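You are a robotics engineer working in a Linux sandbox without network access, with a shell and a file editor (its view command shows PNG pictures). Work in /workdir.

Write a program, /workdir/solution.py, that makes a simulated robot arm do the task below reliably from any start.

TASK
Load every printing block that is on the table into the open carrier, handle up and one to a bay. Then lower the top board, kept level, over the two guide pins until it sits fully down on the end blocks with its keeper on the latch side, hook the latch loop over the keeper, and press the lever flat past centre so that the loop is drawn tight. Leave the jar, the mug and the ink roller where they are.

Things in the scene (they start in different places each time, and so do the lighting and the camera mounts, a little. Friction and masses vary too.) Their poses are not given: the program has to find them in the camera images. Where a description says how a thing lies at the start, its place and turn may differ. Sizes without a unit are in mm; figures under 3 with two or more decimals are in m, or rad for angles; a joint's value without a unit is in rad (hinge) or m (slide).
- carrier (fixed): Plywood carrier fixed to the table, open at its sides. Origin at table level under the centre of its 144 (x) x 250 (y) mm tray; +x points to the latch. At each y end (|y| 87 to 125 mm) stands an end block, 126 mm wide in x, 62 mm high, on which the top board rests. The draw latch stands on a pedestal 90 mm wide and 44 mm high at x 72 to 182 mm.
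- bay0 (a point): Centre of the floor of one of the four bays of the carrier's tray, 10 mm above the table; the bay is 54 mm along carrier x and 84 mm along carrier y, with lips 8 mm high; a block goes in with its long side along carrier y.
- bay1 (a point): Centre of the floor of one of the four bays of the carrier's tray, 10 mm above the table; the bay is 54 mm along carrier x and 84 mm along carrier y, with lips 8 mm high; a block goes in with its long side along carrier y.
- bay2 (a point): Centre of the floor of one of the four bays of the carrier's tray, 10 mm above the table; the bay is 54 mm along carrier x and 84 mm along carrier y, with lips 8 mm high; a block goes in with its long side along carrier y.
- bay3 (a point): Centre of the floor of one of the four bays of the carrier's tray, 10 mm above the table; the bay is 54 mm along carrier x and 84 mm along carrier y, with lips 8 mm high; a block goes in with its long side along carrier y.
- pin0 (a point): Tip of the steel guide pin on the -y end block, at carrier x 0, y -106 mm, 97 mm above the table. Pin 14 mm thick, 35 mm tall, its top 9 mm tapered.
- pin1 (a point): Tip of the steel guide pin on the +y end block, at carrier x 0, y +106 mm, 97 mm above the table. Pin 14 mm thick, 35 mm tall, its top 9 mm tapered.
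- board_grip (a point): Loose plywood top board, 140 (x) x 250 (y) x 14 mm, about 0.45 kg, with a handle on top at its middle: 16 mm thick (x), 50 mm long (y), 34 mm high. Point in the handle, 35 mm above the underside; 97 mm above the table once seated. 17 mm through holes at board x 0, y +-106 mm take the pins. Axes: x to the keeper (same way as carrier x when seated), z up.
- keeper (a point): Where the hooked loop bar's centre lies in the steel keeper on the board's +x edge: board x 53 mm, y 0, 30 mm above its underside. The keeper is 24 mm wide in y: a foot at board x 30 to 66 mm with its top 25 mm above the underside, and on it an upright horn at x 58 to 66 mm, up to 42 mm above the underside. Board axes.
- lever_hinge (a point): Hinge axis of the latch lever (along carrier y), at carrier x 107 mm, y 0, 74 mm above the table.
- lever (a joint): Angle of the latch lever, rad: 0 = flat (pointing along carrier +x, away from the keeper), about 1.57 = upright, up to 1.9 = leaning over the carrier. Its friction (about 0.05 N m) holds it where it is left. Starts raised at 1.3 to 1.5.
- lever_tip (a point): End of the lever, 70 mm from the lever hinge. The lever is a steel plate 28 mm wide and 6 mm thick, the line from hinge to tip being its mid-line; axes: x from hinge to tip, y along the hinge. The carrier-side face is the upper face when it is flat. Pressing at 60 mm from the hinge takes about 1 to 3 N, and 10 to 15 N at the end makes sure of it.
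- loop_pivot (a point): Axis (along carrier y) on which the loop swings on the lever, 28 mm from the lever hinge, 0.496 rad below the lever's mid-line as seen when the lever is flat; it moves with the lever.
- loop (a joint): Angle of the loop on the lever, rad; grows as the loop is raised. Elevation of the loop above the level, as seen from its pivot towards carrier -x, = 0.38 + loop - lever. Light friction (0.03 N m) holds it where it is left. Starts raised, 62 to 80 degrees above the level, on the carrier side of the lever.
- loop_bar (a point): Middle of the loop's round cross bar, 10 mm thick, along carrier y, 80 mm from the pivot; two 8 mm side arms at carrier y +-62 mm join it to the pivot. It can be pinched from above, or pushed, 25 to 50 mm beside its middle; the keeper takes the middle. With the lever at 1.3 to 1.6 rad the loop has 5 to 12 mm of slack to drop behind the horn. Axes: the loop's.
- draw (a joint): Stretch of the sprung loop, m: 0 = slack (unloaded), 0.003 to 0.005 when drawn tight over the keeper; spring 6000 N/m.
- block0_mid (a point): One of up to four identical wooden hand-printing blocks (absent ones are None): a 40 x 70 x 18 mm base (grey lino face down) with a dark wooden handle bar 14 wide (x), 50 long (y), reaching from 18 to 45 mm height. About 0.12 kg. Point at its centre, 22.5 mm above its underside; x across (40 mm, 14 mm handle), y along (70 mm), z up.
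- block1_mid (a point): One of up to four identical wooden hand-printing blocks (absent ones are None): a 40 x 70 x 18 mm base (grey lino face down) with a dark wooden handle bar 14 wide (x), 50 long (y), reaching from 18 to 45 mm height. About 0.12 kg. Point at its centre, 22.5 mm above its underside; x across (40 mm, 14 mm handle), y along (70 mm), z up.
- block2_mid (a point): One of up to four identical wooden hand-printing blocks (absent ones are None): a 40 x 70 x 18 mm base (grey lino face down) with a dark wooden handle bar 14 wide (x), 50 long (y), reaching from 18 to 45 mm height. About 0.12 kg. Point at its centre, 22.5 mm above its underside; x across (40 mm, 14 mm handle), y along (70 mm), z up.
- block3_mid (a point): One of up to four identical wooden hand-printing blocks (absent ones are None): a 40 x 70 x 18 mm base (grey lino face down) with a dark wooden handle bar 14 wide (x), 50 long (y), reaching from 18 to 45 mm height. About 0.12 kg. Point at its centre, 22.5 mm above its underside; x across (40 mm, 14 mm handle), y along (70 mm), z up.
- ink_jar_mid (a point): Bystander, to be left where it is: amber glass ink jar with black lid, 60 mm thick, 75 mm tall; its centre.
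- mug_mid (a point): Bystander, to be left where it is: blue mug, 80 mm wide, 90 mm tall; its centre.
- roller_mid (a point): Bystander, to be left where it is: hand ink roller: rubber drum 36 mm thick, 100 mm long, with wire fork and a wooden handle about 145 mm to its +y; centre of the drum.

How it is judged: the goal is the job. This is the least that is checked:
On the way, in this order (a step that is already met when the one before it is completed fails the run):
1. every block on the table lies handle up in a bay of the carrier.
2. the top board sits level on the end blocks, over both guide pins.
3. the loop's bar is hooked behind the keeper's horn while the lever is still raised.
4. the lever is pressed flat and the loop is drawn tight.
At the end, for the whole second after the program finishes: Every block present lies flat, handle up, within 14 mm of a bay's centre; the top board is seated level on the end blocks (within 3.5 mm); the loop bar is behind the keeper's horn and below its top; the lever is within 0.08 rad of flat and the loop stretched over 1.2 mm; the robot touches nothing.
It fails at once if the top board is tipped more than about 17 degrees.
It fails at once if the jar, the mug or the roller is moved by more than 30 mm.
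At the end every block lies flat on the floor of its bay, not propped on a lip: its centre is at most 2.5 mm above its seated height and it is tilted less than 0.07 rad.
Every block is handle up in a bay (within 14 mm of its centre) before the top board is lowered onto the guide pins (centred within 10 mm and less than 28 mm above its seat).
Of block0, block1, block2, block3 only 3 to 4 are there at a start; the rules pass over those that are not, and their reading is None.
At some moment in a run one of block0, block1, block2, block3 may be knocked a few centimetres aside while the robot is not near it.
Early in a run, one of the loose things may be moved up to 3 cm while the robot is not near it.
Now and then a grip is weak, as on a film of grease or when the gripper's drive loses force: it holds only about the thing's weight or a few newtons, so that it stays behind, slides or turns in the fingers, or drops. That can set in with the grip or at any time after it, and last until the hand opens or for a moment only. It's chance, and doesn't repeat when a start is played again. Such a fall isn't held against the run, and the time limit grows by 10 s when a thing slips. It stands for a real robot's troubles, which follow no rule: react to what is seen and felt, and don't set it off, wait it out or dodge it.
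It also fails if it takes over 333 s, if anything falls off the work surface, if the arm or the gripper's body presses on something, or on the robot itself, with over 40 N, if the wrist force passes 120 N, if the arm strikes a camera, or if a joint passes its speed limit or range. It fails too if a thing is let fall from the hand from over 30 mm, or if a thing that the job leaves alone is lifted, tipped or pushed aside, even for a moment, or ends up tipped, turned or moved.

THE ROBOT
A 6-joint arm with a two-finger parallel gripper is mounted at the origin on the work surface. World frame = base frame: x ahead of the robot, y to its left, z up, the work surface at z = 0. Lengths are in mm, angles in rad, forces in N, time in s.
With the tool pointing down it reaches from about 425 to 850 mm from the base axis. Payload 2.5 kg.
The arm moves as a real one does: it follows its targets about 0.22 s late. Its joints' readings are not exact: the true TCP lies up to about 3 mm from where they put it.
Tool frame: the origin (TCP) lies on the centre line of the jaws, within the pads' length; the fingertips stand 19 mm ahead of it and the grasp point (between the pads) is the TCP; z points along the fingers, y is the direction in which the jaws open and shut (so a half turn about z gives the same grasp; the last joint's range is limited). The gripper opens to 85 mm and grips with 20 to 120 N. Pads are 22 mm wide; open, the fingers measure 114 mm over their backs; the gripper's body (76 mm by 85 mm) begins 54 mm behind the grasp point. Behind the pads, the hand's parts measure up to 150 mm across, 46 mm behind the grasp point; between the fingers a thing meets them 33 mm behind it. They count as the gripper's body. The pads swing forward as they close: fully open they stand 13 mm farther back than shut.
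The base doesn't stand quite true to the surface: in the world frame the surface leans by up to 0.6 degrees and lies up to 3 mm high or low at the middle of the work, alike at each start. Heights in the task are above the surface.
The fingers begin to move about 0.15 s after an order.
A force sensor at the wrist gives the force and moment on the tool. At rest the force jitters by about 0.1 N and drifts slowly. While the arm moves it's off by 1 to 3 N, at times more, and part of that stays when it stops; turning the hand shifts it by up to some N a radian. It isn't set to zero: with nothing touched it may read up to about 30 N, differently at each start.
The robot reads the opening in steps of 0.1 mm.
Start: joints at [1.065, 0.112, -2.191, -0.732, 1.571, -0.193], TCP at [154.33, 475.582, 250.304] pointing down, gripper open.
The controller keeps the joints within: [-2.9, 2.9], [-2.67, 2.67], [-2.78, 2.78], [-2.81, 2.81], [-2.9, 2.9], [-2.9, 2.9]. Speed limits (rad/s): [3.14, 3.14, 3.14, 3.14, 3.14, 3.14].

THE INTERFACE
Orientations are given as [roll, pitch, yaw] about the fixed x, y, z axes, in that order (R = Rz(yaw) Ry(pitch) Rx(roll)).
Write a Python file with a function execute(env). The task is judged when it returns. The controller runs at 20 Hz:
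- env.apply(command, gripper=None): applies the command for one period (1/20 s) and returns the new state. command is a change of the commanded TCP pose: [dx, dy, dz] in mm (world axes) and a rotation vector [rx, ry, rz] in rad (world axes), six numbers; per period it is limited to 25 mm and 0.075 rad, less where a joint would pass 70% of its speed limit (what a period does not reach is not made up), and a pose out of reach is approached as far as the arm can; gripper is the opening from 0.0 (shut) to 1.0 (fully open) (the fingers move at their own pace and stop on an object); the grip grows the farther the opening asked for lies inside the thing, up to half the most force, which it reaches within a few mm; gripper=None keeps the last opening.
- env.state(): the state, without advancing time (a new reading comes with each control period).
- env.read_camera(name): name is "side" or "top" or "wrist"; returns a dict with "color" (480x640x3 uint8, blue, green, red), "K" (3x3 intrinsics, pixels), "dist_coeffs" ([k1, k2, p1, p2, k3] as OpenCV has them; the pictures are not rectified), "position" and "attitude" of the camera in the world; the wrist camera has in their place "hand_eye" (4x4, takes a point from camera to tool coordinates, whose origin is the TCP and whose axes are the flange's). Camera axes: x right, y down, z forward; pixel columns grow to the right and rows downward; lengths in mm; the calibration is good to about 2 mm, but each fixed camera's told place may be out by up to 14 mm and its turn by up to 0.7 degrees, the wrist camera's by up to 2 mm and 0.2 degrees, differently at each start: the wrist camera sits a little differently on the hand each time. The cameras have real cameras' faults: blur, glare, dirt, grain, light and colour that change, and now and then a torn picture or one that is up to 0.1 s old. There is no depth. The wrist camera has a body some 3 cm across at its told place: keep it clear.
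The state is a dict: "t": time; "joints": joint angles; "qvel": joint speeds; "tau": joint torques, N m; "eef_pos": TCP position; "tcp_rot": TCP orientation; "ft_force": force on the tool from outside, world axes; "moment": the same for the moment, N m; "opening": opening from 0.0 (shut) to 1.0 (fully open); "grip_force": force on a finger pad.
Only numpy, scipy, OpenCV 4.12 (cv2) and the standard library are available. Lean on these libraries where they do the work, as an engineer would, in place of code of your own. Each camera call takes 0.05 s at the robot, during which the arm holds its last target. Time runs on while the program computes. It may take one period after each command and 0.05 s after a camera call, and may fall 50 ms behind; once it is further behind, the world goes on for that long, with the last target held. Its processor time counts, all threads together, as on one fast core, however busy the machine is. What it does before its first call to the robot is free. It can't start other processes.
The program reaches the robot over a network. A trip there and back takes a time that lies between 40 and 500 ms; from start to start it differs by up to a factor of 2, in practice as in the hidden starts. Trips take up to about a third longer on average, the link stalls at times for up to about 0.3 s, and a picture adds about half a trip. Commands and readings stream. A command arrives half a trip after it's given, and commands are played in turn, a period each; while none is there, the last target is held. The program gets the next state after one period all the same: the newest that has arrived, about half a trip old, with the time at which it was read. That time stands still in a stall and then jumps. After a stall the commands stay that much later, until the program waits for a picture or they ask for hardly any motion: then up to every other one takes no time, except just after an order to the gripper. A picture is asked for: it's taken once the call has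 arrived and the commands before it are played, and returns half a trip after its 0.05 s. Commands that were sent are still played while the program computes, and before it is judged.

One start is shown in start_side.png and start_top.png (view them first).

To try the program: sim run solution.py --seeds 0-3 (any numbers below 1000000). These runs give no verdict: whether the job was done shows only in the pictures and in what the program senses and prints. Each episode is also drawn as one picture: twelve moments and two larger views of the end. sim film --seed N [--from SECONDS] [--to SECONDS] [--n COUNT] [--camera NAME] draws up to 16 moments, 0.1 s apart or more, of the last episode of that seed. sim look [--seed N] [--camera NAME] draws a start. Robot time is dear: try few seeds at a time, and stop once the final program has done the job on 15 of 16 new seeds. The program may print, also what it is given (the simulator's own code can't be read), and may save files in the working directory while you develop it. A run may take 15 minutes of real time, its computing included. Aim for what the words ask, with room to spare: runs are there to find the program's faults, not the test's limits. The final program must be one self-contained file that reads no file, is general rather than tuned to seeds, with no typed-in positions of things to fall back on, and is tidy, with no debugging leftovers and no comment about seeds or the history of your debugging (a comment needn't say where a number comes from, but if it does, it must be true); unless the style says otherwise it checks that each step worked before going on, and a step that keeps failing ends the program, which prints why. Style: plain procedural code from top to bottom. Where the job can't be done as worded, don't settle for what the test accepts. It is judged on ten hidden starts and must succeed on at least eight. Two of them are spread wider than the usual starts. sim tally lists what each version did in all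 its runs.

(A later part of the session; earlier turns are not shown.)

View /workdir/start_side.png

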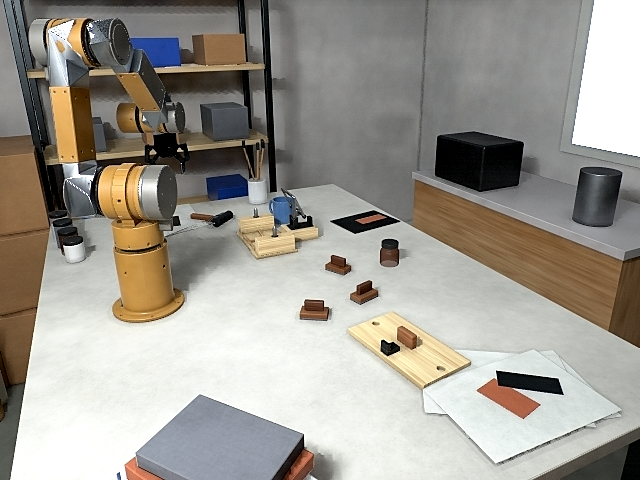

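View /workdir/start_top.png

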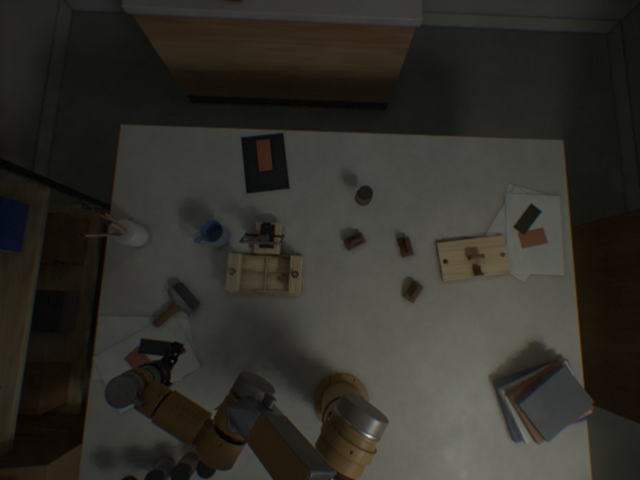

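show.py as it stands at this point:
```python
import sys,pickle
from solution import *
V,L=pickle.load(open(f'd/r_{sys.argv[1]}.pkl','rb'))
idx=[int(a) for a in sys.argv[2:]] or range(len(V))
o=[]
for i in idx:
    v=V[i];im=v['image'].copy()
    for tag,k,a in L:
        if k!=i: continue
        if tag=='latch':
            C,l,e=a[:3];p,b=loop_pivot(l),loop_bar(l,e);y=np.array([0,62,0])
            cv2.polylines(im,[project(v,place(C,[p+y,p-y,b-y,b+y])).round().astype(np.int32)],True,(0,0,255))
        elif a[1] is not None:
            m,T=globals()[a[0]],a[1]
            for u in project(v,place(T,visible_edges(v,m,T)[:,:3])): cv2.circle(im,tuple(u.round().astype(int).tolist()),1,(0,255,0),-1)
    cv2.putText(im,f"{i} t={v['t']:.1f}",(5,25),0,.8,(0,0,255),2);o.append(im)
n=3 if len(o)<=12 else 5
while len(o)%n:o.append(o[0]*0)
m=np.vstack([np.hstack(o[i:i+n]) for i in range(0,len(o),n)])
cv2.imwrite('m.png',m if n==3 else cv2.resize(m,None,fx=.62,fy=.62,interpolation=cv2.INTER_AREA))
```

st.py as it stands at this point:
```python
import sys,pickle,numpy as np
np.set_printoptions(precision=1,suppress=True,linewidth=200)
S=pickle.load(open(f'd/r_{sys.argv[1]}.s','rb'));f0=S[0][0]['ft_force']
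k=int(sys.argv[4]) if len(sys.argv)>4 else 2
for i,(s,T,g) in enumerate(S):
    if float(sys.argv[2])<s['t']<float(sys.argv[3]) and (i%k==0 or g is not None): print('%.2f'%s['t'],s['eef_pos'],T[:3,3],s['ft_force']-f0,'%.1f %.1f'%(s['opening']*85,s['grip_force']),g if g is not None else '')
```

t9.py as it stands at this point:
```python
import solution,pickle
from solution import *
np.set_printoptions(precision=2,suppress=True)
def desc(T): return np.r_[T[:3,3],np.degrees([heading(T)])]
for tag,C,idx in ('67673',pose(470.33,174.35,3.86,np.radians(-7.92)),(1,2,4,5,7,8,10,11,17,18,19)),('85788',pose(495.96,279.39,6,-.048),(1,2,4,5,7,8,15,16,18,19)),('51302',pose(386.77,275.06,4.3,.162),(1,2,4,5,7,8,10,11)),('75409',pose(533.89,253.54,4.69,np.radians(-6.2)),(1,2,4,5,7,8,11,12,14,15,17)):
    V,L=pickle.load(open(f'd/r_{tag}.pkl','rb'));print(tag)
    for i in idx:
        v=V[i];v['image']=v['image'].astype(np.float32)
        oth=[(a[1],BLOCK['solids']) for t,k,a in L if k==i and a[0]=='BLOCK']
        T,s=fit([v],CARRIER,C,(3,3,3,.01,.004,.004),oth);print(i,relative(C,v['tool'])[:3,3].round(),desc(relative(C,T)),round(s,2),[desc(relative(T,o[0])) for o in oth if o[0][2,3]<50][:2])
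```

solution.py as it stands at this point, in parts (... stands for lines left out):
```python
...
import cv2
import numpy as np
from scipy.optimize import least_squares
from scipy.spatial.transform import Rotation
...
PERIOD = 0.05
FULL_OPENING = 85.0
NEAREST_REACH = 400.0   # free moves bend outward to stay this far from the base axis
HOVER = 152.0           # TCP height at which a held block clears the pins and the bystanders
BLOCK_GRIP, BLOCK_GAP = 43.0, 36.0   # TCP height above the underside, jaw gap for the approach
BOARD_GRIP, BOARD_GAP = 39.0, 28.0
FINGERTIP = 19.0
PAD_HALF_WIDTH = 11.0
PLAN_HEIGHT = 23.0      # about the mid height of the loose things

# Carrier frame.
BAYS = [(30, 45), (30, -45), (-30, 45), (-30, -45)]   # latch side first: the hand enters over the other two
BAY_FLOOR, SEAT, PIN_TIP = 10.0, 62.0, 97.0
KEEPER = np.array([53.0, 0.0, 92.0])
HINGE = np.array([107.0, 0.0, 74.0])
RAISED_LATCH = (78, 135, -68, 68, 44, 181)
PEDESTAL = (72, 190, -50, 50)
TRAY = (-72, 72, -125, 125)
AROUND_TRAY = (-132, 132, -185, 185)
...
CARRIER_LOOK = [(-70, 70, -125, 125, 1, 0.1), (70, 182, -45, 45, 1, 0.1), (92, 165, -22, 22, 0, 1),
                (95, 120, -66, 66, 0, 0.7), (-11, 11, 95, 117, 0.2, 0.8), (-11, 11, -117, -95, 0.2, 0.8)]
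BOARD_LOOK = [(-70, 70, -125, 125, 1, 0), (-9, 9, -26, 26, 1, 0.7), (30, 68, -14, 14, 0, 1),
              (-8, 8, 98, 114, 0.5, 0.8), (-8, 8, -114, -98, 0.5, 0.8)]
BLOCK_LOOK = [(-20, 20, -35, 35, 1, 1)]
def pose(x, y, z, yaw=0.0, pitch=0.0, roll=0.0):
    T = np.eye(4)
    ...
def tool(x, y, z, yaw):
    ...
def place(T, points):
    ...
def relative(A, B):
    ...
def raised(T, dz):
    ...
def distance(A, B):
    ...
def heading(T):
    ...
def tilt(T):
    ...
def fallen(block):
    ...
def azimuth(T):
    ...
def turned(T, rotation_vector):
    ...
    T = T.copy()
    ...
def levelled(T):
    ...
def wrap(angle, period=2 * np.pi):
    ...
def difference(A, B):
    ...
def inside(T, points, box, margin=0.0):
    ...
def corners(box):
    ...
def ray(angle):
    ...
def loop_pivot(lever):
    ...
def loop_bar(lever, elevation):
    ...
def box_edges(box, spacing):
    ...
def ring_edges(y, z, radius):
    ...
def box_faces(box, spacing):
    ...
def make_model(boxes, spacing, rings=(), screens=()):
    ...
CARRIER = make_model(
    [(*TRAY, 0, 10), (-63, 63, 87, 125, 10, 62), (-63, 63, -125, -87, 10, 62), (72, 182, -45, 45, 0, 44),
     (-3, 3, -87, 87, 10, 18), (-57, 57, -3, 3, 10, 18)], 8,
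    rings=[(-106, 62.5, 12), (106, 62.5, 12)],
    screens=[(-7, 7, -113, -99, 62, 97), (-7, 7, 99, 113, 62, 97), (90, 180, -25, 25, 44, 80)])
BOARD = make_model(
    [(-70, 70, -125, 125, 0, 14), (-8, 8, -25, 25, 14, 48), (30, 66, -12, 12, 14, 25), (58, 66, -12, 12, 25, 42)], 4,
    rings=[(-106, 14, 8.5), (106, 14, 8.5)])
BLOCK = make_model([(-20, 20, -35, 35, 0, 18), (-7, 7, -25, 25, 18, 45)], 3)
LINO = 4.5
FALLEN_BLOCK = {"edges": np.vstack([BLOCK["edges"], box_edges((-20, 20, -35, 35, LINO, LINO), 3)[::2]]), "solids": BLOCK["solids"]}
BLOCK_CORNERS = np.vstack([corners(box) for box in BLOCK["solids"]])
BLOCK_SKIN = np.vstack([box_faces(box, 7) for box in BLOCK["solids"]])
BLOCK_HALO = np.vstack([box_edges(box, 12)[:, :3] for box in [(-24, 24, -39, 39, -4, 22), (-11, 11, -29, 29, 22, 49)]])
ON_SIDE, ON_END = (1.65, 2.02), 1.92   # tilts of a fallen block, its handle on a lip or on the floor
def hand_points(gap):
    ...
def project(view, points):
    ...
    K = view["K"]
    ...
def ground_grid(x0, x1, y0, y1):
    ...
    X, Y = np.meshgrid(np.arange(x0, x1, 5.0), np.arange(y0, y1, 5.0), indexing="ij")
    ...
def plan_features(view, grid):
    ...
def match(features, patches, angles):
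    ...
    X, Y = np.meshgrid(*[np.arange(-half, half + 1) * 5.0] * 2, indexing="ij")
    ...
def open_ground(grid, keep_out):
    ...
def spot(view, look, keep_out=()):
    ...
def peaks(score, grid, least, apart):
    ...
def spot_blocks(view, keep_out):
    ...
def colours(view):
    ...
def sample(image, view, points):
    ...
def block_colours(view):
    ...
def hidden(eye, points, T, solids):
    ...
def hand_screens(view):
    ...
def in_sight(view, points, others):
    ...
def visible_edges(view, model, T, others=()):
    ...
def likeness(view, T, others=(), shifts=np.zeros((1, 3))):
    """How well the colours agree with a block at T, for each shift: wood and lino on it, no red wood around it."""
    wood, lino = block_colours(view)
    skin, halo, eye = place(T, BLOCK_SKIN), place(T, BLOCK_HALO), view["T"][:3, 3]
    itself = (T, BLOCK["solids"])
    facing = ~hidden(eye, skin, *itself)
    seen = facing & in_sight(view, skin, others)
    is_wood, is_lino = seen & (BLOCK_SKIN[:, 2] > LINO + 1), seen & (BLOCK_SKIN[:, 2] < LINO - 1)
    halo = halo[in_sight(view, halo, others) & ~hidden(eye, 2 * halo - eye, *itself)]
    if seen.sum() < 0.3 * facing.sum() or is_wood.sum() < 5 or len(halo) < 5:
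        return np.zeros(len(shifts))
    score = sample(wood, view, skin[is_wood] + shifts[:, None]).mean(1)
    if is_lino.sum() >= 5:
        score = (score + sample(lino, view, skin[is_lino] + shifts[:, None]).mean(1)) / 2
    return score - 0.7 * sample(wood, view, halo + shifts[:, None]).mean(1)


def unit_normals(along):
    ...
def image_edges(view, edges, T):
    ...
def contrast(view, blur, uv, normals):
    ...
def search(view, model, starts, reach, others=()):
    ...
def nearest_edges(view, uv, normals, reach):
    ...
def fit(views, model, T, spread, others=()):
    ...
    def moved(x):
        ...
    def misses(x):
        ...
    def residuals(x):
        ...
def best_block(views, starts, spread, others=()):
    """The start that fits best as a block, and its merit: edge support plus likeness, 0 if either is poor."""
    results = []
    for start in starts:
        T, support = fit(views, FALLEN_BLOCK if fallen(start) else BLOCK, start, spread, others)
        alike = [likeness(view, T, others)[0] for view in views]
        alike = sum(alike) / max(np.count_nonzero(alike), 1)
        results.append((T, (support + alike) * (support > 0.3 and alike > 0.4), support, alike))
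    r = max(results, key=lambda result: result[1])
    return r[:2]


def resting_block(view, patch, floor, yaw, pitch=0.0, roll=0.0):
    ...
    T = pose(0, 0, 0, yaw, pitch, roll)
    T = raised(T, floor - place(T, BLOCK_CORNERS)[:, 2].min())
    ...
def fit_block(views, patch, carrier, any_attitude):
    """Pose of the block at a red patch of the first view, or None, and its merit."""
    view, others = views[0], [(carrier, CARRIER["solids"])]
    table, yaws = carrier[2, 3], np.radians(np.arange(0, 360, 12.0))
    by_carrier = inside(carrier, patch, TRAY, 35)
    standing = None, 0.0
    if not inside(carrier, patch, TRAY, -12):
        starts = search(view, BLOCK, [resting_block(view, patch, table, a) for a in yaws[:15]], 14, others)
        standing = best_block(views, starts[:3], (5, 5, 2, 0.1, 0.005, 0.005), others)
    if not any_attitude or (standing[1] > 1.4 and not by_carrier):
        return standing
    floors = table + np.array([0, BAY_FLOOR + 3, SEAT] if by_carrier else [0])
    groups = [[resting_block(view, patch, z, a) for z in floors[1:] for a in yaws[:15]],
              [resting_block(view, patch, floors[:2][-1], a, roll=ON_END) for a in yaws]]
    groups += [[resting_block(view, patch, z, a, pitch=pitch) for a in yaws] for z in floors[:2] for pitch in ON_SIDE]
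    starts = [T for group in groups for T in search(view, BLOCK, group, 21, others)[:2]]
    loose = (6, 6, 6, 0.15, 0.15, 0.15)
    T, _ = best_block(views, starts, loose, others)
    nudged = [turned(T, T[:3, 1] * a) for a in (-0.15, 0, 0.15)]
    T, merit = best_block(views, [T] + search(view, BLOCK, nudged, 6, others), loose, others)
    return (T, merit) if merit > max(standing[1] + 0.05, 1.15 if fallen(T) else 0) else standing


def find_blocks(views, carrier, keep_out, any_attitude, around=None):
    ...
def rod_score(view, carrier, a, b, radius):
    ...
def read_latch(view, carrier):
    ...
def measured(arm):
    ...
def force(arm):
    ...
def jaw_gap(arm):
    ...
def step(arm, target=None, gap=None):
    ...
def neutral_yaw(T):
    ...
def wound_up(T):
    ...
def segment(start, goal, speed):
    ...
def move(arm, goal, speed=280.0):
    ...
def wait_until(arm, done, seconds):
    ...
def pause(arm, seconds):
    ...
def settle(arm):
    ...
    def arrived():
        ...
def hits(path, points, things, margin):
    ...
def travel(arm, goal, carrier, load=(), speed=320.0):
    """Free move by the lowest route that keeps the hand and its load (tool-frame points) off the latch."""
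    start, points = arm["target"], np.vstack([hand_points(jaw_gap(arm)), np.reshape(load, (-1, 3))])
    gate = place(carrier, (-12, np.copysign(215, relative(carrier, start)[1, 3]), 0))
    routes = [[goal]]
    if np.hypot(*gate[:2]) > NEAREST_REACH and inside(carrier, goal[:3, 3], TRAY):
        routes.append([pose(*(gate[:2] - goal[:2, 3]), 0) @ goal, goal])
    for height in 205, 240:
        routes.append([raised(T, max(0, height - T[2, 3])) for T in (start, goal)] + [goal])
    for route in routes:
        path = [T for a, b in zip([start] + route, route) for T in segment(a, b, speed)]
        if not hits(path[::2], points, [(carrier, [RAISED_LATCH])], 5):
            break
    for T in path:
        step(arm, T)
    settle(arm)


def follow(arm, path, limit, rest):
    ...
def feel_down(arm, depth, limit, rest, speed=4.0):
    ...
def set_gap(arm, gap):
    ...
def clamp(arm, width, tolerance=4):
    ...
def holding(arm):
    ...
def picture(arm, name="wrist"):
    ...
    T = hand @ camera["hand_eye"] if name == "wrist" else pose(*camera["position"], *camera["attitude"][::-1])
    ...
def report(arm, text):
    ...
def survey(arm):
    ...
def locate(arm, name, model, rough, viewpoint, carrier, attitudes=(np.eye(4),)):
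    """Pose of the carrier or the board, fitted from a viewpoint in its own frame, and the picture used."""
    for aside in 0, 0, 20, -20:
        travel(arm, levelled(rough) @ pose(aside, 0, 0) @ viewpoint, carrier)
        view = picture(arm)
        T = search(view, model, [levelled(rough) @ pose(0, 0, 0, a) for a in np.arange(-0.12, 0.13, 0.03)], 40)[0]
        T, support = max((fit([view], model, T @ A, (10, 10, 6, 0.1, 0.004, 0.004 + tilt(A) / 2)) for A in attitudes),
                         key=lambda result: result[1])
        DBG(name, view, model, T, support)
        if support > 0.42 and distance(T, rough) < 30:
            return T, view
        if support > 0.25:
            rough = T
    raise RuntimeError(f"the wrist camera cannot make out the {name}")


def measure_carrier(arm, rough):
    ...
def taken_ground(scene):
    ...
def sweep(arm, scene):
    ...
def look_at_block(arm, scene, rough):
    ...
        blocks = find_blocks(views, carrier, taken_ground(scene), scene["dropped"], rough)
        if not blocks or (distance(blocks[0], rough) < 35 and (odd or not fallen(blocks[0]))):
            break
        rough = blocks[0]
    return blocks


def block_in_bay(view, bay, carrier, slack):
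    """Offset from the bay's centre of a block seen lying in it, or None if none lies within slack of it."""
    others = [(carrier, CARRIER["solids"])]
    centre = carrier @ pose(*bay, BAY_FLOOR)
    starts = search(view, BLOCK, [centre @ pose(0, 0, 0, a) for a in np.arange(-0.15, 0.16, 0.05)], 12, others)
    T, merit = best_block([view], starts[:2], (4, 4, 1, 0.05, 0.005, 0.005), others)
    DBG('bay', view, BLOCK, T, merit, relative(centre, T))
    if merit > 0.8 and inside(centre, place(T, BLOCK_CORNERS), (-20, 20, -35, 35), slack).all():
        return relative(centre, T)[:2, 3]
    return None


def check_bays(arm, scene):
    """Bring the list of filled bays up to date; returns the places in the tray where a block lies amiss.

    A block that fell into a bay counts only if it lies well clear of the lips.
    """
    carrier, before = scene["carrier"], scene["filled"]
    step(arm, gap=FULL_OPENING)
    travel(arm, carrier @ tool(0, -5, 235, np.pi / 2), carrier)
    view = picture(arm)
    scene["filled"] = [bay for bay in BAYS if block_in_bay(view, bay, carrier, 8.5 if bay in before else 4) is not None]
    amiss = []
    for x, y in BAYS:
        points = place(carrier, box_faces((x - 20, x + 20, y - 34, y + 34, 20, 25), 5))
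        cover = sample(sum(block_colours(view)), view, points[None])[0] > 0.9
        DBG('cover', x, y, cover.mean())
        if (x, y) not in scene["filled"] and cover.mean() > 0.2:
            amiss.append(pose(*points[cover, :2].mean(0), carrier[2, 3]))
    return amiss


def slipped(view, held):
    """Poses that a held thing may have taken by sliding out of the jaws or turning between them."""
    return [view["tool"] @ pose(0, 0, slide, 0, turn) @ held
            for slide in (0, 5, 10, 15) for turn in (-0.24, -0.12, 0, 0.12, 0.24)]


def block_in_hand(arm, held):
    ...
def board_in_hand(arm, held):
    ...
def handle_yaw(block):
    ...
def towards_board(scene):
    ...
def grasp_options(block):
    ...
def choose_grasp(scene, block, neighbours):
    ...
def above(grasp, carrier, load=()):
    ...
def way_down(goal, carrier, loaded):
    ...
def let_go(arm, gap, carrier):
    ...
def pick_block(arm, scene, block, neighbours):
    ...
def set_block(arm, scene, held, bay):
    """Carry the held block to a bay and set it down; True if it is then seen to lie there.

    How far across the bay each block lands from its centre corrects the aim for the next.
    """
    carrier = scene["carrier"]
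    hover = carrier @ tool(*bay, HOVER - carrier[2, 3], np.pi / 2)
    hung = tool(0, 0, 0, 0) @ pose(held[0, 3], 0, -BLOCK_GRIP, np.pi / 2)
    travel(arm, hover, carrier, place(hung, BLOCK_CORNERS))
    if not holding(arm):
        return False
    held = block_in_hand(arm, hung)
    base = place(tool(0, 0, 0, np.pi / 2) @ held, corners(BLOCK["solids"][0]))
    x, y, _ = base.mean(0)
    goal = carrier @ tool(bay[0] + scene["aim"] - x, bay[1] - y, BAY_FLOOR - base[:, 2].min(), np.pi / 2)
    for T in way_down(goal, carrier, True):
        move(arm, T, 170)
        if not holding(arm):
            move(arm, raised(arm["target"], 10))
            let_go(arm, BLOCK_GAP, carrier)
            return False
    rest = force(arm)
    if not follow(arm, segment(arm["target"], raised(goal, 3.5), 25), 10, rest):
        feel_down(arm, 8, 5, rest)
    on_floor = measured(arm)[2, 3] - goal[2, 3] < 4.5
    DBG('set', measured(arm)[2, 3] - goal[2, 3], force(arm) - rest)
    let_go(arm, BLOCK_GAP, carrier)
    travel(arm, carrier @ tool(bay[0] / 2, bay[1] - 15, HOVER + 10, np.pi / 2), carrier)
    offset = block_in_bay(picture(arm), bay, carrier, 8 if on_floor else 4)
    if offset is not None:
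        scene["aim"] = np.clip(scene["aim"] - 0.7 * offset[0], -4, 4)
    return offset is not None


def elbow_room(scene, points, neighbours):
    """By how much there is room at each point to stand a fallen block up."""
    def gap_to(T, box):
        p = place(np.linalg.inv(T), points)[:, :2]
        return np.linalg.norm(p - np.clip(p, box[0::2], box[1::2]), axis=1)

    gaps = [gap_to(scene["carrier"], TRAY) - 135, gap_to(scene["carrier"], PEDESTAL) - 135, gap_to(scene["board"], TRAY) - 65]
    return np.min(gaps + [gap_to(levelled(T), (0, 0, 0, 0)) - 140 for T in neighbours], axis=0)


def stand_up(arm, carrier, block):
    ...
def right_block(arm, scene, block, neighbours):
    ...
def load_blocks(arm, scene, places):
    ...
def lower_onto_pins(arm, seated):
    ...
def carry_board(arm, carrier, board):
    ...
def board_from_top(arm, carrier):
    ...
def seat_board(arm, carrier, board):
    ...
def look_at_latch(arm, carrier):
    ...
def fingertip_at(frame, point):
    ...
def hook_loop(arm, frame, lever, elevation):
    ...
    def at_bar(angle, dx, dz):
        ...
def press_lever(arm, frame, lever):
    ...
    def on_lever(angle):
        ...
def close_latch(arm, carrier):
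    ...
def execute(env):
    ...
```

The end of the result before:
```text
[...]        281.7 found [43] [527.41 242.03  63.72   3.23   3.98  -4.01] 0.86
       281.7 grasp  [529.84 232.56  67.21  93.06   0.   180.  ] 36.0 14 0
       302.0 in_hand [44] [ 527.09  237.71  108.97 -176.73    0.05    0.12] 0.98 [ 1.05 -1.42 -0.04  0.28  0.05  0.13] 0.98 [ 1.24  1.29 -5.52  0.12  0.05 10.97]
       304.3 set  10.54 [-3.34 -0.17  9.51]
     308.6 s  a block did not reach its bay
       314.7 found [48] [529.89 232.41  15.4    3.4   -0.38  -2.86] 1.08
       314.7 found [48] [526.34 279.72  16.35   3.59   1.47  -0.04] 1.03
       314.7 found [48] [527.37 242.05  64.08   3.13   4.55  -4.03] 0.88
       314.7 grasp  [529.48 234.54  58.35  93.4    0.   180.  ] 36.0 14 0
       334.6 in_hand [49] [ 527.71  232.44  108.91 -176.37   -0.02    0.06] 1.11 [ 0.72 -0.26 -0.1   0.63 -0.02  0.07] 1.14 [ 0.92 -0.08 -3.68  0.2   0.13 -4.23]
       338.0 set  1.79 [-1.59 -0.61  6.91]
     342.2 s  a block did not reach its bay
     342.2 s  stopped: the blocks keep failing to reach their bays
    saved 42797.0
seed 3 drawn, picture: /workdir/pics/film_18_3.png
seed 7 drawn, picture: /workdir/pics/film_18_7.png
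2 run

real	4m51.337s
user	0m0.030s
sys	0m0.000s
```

```bash
cd /workdir; python3 show.py 78646 9 10 11 13 26 27 ; cp m.png ma.png; python3 show.py 42797 9 10 11 13 20 21; python3 -c "
import cv2,numpy as np;cv2.imwrite('m.png',np.vstack([cv2.imread('ma.png'),cv2.imread('m.png')]))"; python3 st.py 42797 25 58 20
```

View /workdir/m.png

```text
28.70 [569.8 164.4 225. ] [569.8 164.4 225. ] [-0.2 -0.2  0.4] 85.0 0.0 85.0
29.68 [560.6 139.3 214.8] [543.5  92.2 197.5] [-0.8  0.1 -0.3] 85.0 0.0 
30.70 [521.8  29.4 175.2] [505.1 -13.3 157.4] [ 0.3 -0.4 -0.5] 85.0 0.0 
31.68 [502.4 -15.7 152.1] [525.5  94.3 152. ] [-1.1 -1.2 -0.6] 85.0 0.0 
32.70 [541.6 171.1 151.8] [542.1 173.4 152. ] [-0.1 -0.3  0.1] 85.0 0.0 
33.69 [532.1 173.  139.7] [515.9 172.   88.6] [ 0.3 -0.5  0.4] 85.0 0.0 
34.70 [541.9 173.5  80.5] [542.1 173.4  80.2] [-0.2 -0.5  0.1] 85.0 0.0 
35.67 [541.8 173.3  78.4] [542.1 173.4  76. ] [-0.3 -0.3 -0. ] 85.0 0.0 
36.67 [542.1 173.4  72.9] [542.1 173.4  70. ] [-0.2 -0.4 -0.1] 85.0 0.0 
37.70 [542.1 173.4  66.8] [542.1 173.4  64.1] [-0.2 -0.5 -0.2] 85.0 0.0 
38.70 [542.1 173.4  60.9] [542.1 173.4  58.1] [ 0.2 -0.4  0.4] 85.0 0.0 
39.70 [542.1 173.4  54.9] [542.1 173.4  52.1] [-0.4 -0.9  0.4] 85.0 0.0 
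40.69 [542.1 173.4  49. ] [542.1 173.4  46.2] [-0.1 -0.7 -0.2] 85.0 0.0 
41.70 [542.1 173.4  43.3] [542.1 173.4  43.2] [-0.2 -0.4 -0.1] 85.0 0.0 
42.05 [542.1 173.4  43.2] [542.1 173.4  43.2] [-0.3 -0.5 -0.1] 85.0 0.0 0.0
42.69 [543.5 173.1  44.3] [542.1 173.4  43.2] [ 0.6 -1.3  4.2] 70.2 65.8 
43.68 [521.2 172.   64.1] [535.9 173.1 129. ] [-0.2  0.2 -2. ] 70.1 67.0 
44.68 [540.1 168.7 151. ] [504.6  67.4 152. ] [ 0.3  0.  -0.9] 70.1 67.0 
45.68 [471.1 -31.6 152.2] [ 407.8 -206.3  152. ] [-0.2 -3.5 -1.4] 70.1 66.9 
46.67 [ 385.1 -272.2  153.6] [ 374.6 -300.2  152. ] [ 0.1 -1.4 -1.2] 69.2 23.1 
47.70 [ 374.7 -300.1  152. ] [ 374.6 -300.2  143.2] [ 0.2 -0.2 -1.3] 69.2 23.1 
48.69 [ 374.6 -300.1   77.5] [ 374.6 -300.2   51. ] [ 0.4  1.2 -2.3] 69.2 23.1 
49.69 [ 374.7 -300.2   46.8] [ 374.6 -300.2   41.6] [-0.  -0.1 -1.4] 69.2 23.1 
50.20 [ 374.7 -300.2   41.3] [ 374.6 -300.2   39.1] [-0.2 -0.8 -1.1] 69.2 23.1 85.0
50.67 [ 374.8 -300.5   39.5] [ 374.6 -300.2   39.1] [-0.3  0.1  0.2] 84.2 0.0 
51.70 [ 374.4 -300.1   81. ] [ 374.6 -300.2  140.4] [ 0.2 -0.2 -1. ] 85.0 0.0 
51.94 [ 374.2 -299.8  111. ] [ 374.6 -300.2  152. ] [-0.4 -0.2  0.8] 85.0 0.0 85.0
52.69 [ 379.9 -280.2  155.3] [ 402.9 -192.1  171.4] [-0.1 -0.8  0.1] 85.0 0.0 
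53.70 [442.7 -40.5 197.9] [475.9  87.1 221.5] [-0.4 -1.7 -0.3] 85.0 0.0 
54.67 [497.3 171.8 236.5] [501.  182.8 238.6] [0.3 0.3 0.2] 85.0 0.0 
56.17 [501.  182.8 238.6] [501.  182.8 238.6] [ 0.   0.1 -0.3] 85.0 0.0 36.0
56.41 [501.  182.8 238.6] [503.8 166.3 235.1] [ 0.2 -0.2 -0.4] 85.0 0.0 
57.42 [525.1  49.4 210.1] [546.7 -83.8 181.3] [ 1.1  0.1 -0.7] 36.0 0.0
```

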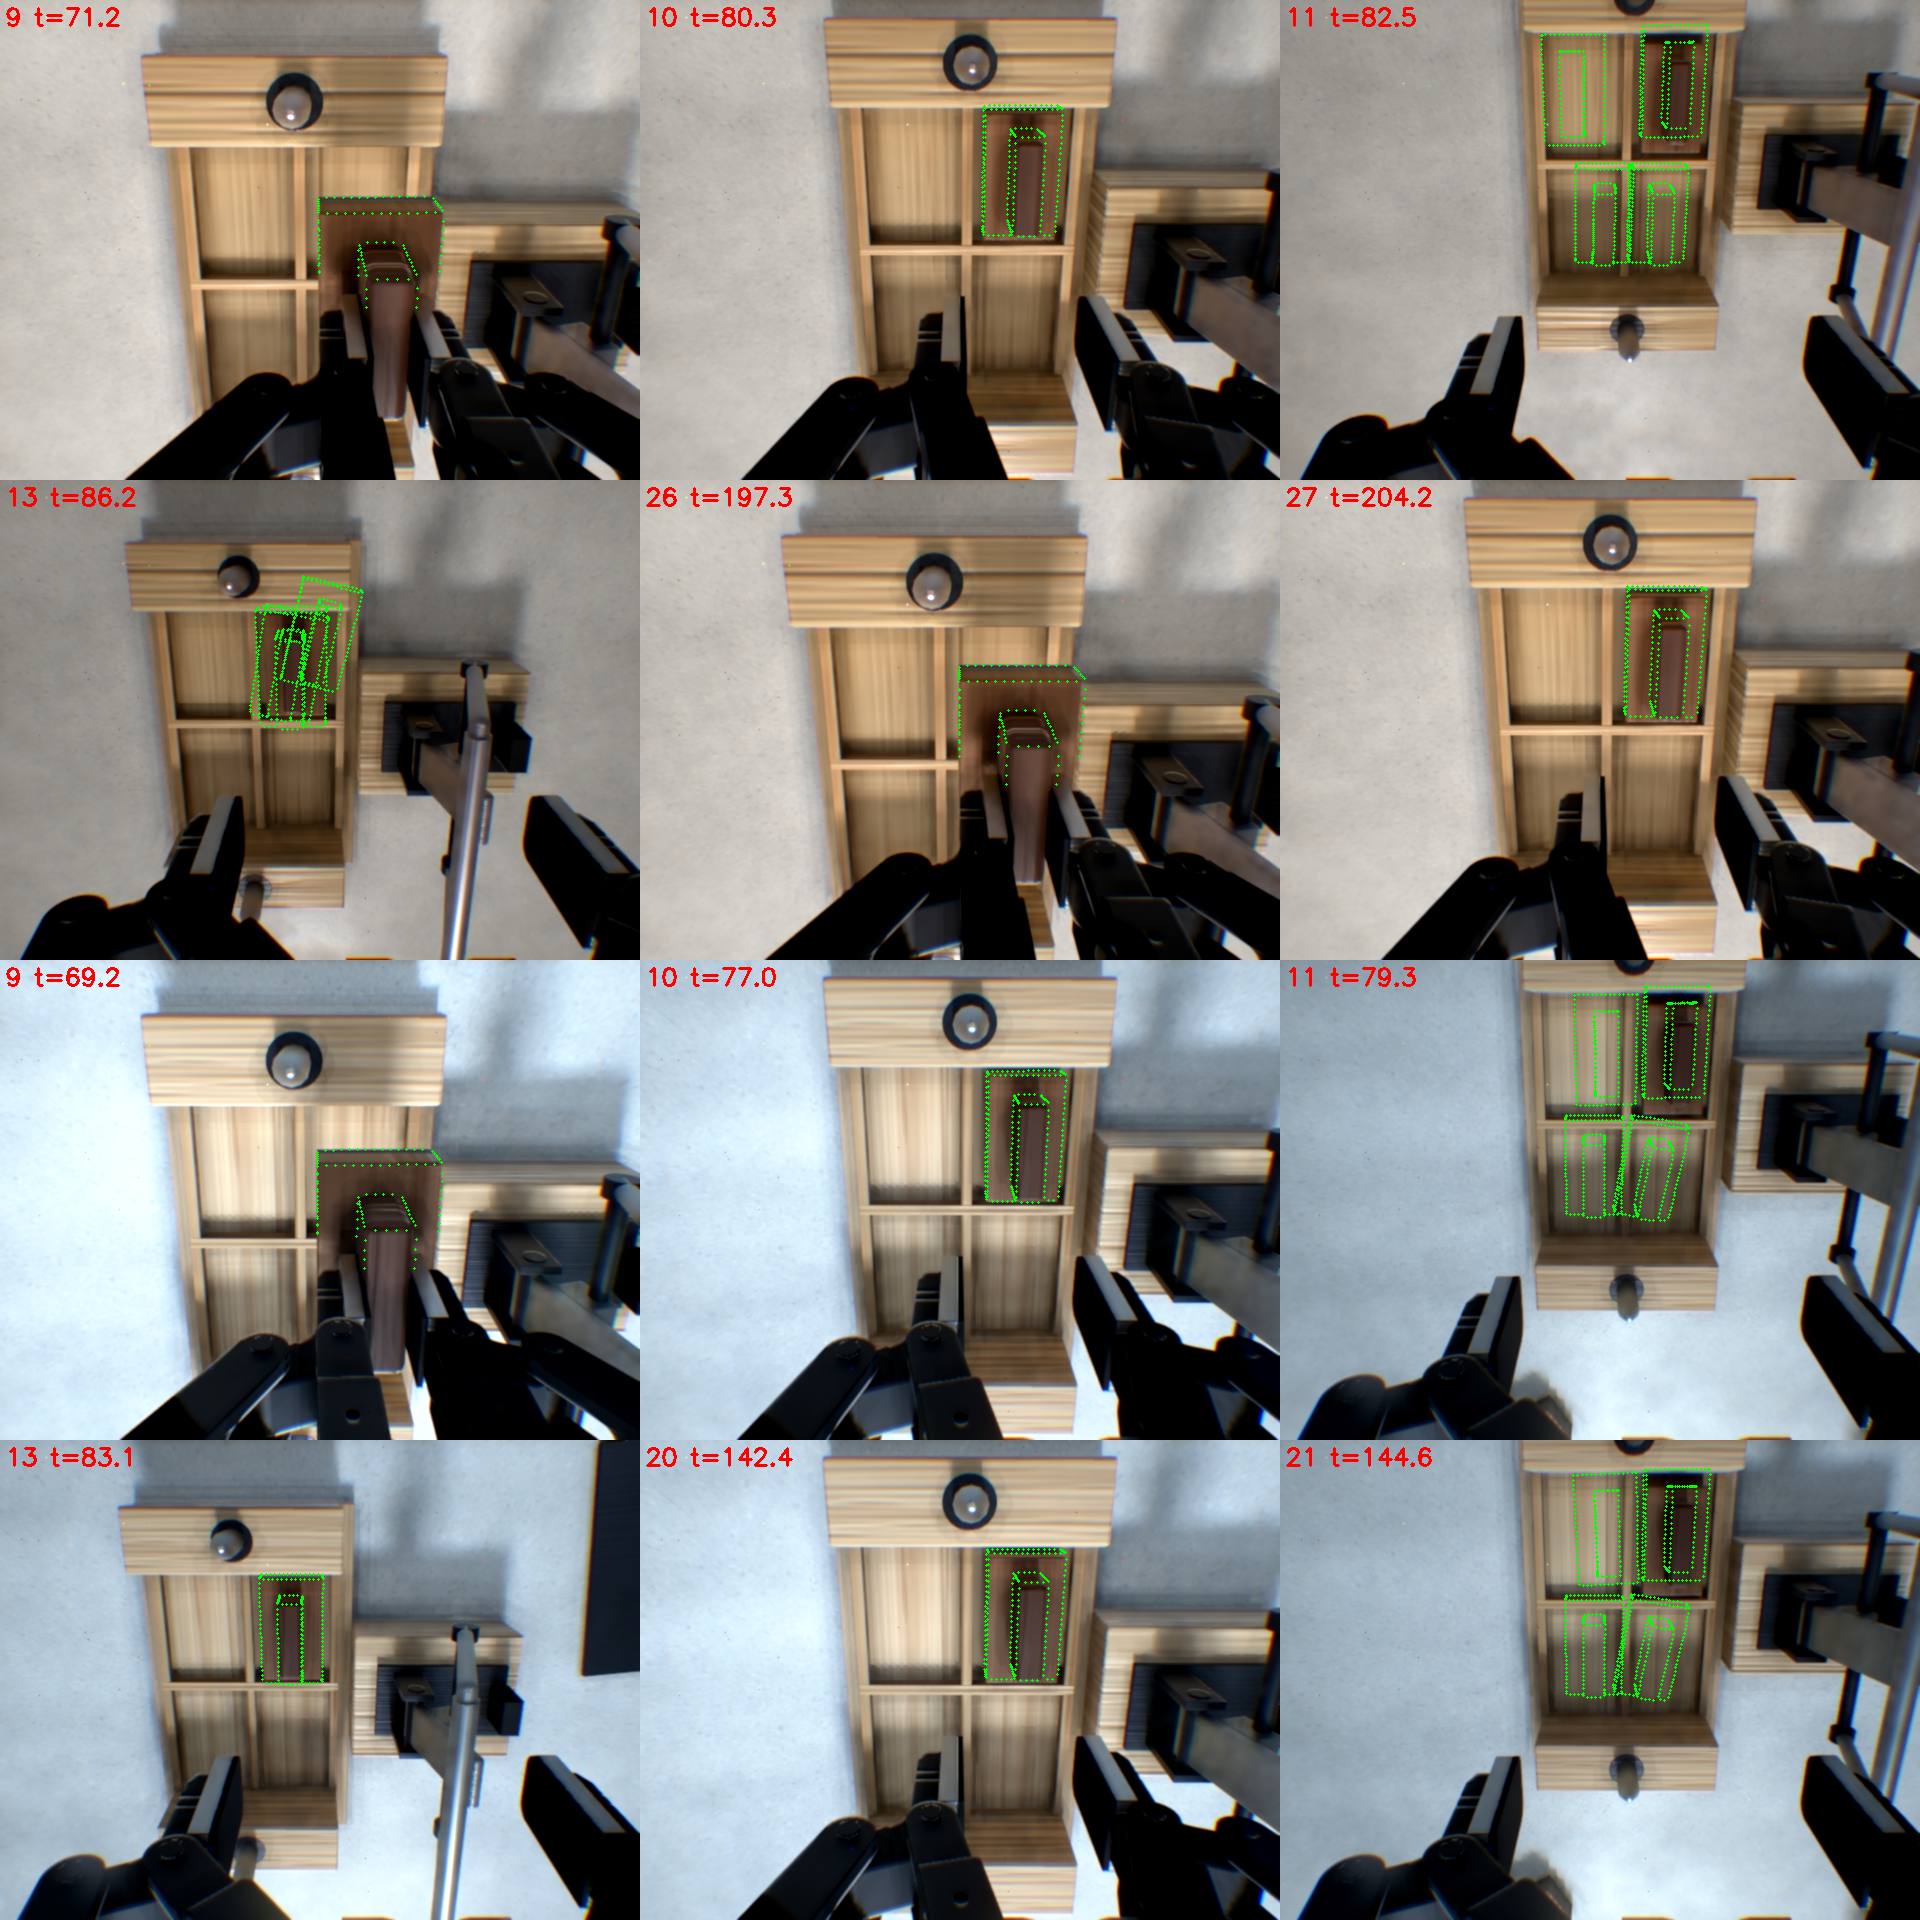

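```bash
cd /workdir; python3 - <<'E'
s=open('solution.py').read()
def rep(a,b):
    global s
    assert a in s,a
    s=s.replace(a,b)
def between(a,b,new):
    global s
    i=s.index(a);j=s.index(b,i) if b else len(s);s=s[:i]+new+s[j:]
rep("seen & (BLOCK_SKIN[:, 2] < LINO - 1)","seen & (BLOCK_SKIN[:, 2] == 0)")
rep("BAYS = [(30, 45), (30, -45), (-30, 45), (-30, -45)]   # latch side first: the hand enters over the other two","BAYS = [(30, 45), (-30, 45), (30, -45), (-30, -45)]   # in this order no block passes over a filled bay")
rep('''    if np.hypot(*gate[:2]) > NEAREST_REACH and inside(carrier, goal[:3, 3], TRAY):''','''    arriving = inside(carrier, goal[:3, 3], TRAY) and not inside(carrier, start[:3, 3], AROUND_TRAY)
    if arriving and np.hypot(*gate[:2]) > NEAREST_REACH:''')
rep('''    floors = table + np.array([0, BAY_FLOOR + 3, SEAT] if by_carrier else [0])
''','''    floors = [table, table + BAY_FLOOR + 3] if by_carrier else [table]
    if by_carrier and abs(place(np.linalg.inv(carrier), patch)[1]) > 80:
        floors.append(table + SEAT)
''')
rep("loose = (6, 6, 6, 0.15, 0.15, 0.15)","loose = (6, 6, 4, 0.15, 0.15, 0.15)")
rep("(support > 0.3 and alike > 0.4)","(support > 0.25 and alike > 0.4)")
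between("def block_in_bay(","def slipped(",'''def bay_cover(view, carrier, bay):
    """Points over the middle of a bay, and which of them show red wood and which lino."""
    x, y = bay
    points = place(carrier, box_faces((x - 18, x + 18, y - 30, y + 30, 24, 28), 4))
    wood, lino = (sample(image, view, points[None])[0] > 0.5 for image in block_colours(view))
    return points, wood, lino


def offset_in_bay(view, carrier, bay):
    """Offset from the bay's centre of a block seen lying flat in it well clear of the lips, or None."""
    others = [(carrier, CARRIER["solids"])]
    centre = carrier @ pose(*bay, BAY_FLOOR)
    starts = search(view, BLOCK, [centre @ pose(0, 0, 0, a) for a in np.arange(-0.15, 0.16, 0.05)], 12, others)
    T, merit = best_block([view], starts[:3], (4, 4, 1, 0.05, 0.005, 0.005), others)
    DBG('bay', view, BLOCK, T, merit, relative(centre, T), bay_cover(view, carrier, bay)[1].mean(), bay_cover(view, carrier, bay)[2].mean())
    if merit > 1.0 and inside(centre, place(T, BLOCK_CORNERS), (-20, 20, -35, 35), 5).all():
        return relative(centre, T)[:2, 3]
    return None


def check_bays(arm, scene):
    """Bring the list of filled bays up to date; returns the places in the tray where a block lies amiss."""
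    carrier, filled, amiss = scene["carrier"], [], []
    step(arm, gap=FULL_OPENING)
    travel(arm, carrier @ tool(0, -5, 235, np.pi / 2), carrier)
    view = picture(arm)
    for bay in BAYS:
        points, wood, lino = bay_cover(view, carrier, bay)
        DBG('cover', bay, wood.mean(), lino.mean())
        if wood.mean() > 0.4 and (bay in scene["filled"] or offset_in_bay(view, carrier, bay) is not None):
            filled.append(bay)
        elif (wood | lino).mean() > 0.25:
            amiss.append(pose(*points[wood | lino, :2].mean(0), carrier[2, 3]))
    scene["filled"] = filled
    return amiss


''')
between("    offset = block_in_bay(picture","def elbow_room(",'''    view = picture(arm)
    offset = offset_in_bay(view, carrier, bay)
    if offset is not None:
        scene["aim"] = np.clip(scene["aim"] - 0.7 * offset[0], -4, 4)
    return offset is not None or (on_floor and bay_cover(view, carrier, bay)[1].mean() > 0.5)


''')
rep("on_floor = measured(arm)[2, 3] - goal[2, 3] < 4.5","on_floor = holding(arm) and measured(arm)[2, 3] - goal[2, 3] < 4.5")
rep("True if it is then seen to lie there.","True if it was felt and seen to lie there.")
open('solution.py','w').write(s)
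E
cat > t10.py <<'E'
import solution,pickle,time,sys
from solution import *
np.set_printoptions(precision=1,suppress=True,linewidth=200)
def desc(T): return np.r_[T[:3,3],np.degrees([heading(T),tilt(T)])]
def dbg(t,*a): print('    ',t,*[desc(x) if getattr(x,'shape',0)==(4,4) else round(float(x),2) for x in a[3:]], desc(relative(C,a[2])) if t=='found' and a[2] is not None else '')
solution.DBG=dbg
for tag,C,ply in ('42797',pose(500.74,187.75,3.78,.052),.07),('78646',pose(433.57,203.25,4.77,.043),.013),('67673',pose(470.33,174.35,3.86,np.radians(-7.92)),None),('85788',pose(495.96,279.39,6,-.048),None),('51302',pose(386.77,275.06,4.3,.162),None),('75409',pose(533.89,253.54,4.69,np.radians(-6.2)),None):
    V,L=pickle.load(open(f'd/r_{tag}.pkl','rb'));print(tag)
    v=dict(V[2],image=V[2]['image'].astype(np.float32));ply=np.median(sample(colours(v)[0],v,place(C,box_faces((-57,57,-80,80,10,18),8))[None]))
    get=lambda i:dict(V[i],image=V[i]['image'].astype(np.float32),plywood=ply)
    print('empty',ply,[(bay_cover(get(2),C,b)[1].mean().round(2),bay_cover(get(2),C,b)[2].mean().round(2)) for b in BAYS])
    n=0
    for t,k,a in L:
        if t=='in_hand' and a[0]=='BLOCK':
            n+=1
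            if n>4: break
            v=get(k);solution.picture=lambda arm:v
            block_in_hand(None,tool(0,0,0,0)@pose(0,0,-BLOCK_GRIP,np.pi/2))
            p=relative(C,v['tool'])[:2,3];p[0]+=10;b=min(BAYS,key=lambda b:np.hypot(*(p-b)))
            offset_in_bay(get(k+1),C,b)
    if tag in('42797','78646'):
        for k in 13,: find_blocks([get(k),get(k-1)],C,[(C,PEDESTAL)],True,V[k]['tool'])
E
python3 t10.py
```

```text
42797
empty 0.0706363 [(np.float64(0.0), np.float64(0.0)), (np.float64(0.0), np.float64(0.0)), (np.float64(0.0), np.float64(0.0)), (np.float64(0.0), np.float64(0.0))]
     in_hand 1.34 [ 0.7  3.8 -0.1  0.7  0. ] 1.3 [ 1.  -3.  -4.1  0.2 13.2] 
     bay 1.29 [0.6 0.3 0.2 0.2 0.2] 1.0 0.0 
     in_hand 1.25 [0.8 2.4 0.  0.9 0. ] 1.24 [ 1.2  1.7 -2.4  0.2  5.4] 
     bay 1.25 [ 2.6 -2.4 -0.3  0.4  0.1] 0.95 0.0 
     in_hand 1.26 [ 0.8  2.2 -0.2  0.6  0.1] 1.33 [ 1.   0.3 -3.7  0.2  7.6] 
     bay 1.26 [ 0.4 -1.2 -0.2  0.2  0.2] 1.0 0.0 
     in_hand 1.38 [ 0.6  2.7 -0.   0.8  0.1] 1.27 [ 1.  -0.6 -8.9  0.1  4.2] 
     bay 1.24 [ 0.9 -1.5 -0.1  0.6  0.2] 1.0 0.0 
     found 1.42 [31.  43.2 12.1  0.   0.7]
     found 1.23 [31.5 62.7 14.6  0.4  3.5]
     found 1.3 [31.7 45.6 16.3 -0.4  3.5]
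78646
empty 0.014897771 [(np.float64(0.0), np.float64(0.0)), (np.float64(0.0), np.float64(0.0)), (np.float64(0.0), np.float64(0.0)), (np.float64(0.0), np.float64(0.0))]
     in_hand 1.37 [ 0.5  3.4 -0.3  0.2  0.2] 1.44 [ 0.6  3.9 -1.7 -0.1  0.4] 
     bay 1.33 [-1.   0.8 -0.5  0.4  0.1] 1.0 0.0 
     in_hand 1.34 [ 0.5 -0.8 -0.2  0.   0.2] 1.36 [ 0.5 -2.8 -4.3 -0.1  7. ] 
     bay 1.25 [ 0.6 -2.  -0.1  0.4  0. ] 1.0 0.0 
     found 1.31 [28.8 49.3 27.4 -0.2  1.9]
     found 1.32 [30.7 43.7 14.2  0.   4.8]
     found 0.0 [ 46.1  62.8   0.4 166.6   0. ]
     found 0.0 
67673
empty -0.007874708 [(np.float64(0.0), np.float64(0.0)), (np.float64(0.0), np.float64(0.0)), (np.float64(0.0), np.float64(0.0)), (np.float64(0.0), np.float64(0.5))]
     in_hand 1.3 [-0.2 -1.4 -0.3 -0.1  0.1] 1.36 [-0.6 -1.3 -4.2  0.4  5.1] 
     bay 1.01 [ 2.2  1.4 -0.2  0.3  0.2] 0.98 0.0 
     in_hand 1.35 [-0.1  0.3 -0.2 -0.3  0.1] 1.47 [-0.5 -1.  -5.9 -0.1  4.1] 
     bay 1.25 [ 2.5  1.5 -0.1  0.2  0.1] 0.95 0.0 
     in_hand 1.11 [-0.2  1.8  0.  -0.   0. ] 1.2 [-0.3 -1.2  1.2  0.3  4.9] 
     bay 1.35 [ 1.9  1.4  0.4 -0.   0. ] 0.99 0.0 
     in_hand 1.27 [-0.3  2.9  0.  -0.5  0. ] 1.31 [-0.5  0.4 -0.2  0.1  3.6] 
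     bay 1.38 [ 2.3 -0.2  0.2 -0.3  0.1] 0.97 0.01 
85788
empty 0.03305418 [(np.float64(0.0), np.float64(0.0)), (np.float64(0.0), np.float64(0.0)), (np.float64(0.0), np.float64(0.0)), (np.float64(0.0), np.float64(0.0))]
     in_hand 1.16 [-0.  -0.6 -0.1  0.1  0. ] 1.22 [-0.4  0.1 -4.5  0.6  2.5] 
     bay 1.19 [ 3.2  1.1 -0.8 -0.1  0.1] 0.87 0.0 
     in_hand 1.0 [ 0.1 -1.  -0.1  1.4  0.1] 1.21 [-0.6  2.1 -2.4 -0.1 15.8] 
     bay 1.09 [ 2.3  2.4 -0.4  0.7  0.1] 0.69 0.01 
     in_hand 0.95 [-0.1  2.1 -0.1  0.2  0.1] 1.07 [ -0.4   4.7 -10.2   0.5   2. ] 
     bay 1.19 [ 2.4 -1.2 -0.5  0.5  0.1] 0.84 0.04 
     in_hand 1.05 [ 0.3  3.2 -0.1  0.6  0.1] 1.13 [ -1.2   5.5 -15.5   0.    2.5] 
     bay 1.28 [ 2.9  0.5 -0.4  0.1  0. ] 0.89 0.04 
51302
empty -0.016015323 [(np.float64(0.0), np.float64(0.0)), (np.float64(0.0), np.float64(0.0)), (np.float64(0.0), np.float64(0.0)), (np.float64(0.0), np.float64(0.0))]
     in_hand 1.52 [ 0.1 -0.1 -0.1  0.1  0.1] 1.65 [-0.2  1.7 -7.1  0.4  1.7] 
     bay 1.31 [ 3.1  1.4 -0.4 -0.5  0.1] 0.99 0.0 
     in_hand 1.48 [ 0.3 -0.7 -0.1 -0.1  0.1] 1.51 [ 0.3  0.1 -3.9 -0.3  1.1] 
     bay 1.35 [ 3.5  0.6 -0.1 -0.3  0.1] 0.95 0.0 
     in_hand 1.36 [0.1 5.1 0.1 0.3 0. ] 1.3 [ 0.   3.2 -9.   0.6 10.1] 
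     bay 1.63 [ 2.4  0.8 -0.2  0.2  0. ] 1.0 0.0 
75409
empty -0.010917538 [(np.float64(0.0), np.float64(0.0)), (np.float64(0.0), np.float64(0.0)), (np.float64(0.0), np.float64(0.0)), (np.float64(0.0), np.float64(0.0))]
     in_hand 1.41 [ 0.  -1.5 -0.3 -0.1  0.1] 1.58 [-0.3 -0.6 -4.5  0.2  1.1] 
     bay 1.18 [ 2.3  1.4 -0.3  0.5  0.1] 0.91 0.0 
     in_hand 0.99 [ 0.1  1.1 -0.2  0.2  0.1] 1.42 [ 0.   7.1 -1.4  0.   1.8] 
     bay 1.15 [ 1.3 -2.5  0.1  3.6  0. ] 0.88 0.0 
     in_hand 1.2 [-0.1 -0.6  0.   0.2  0.1] 1.26 [-0.3  0.2 -4.8  0.5  2.4] 
     bay 1.46 [ 1.5  0.9 -0.3  0.4  0.1] 0.93 0.0 
     in_hand 1.05 [ 0.2 -0.2 -0.2  0.1  0.1] 1.3 [ 0.1 -0.7 -4.9  0.1  1.9] 
     bay 1.31 [2.  0.2 0.  0.5 0.1] 0.99 0.0
```

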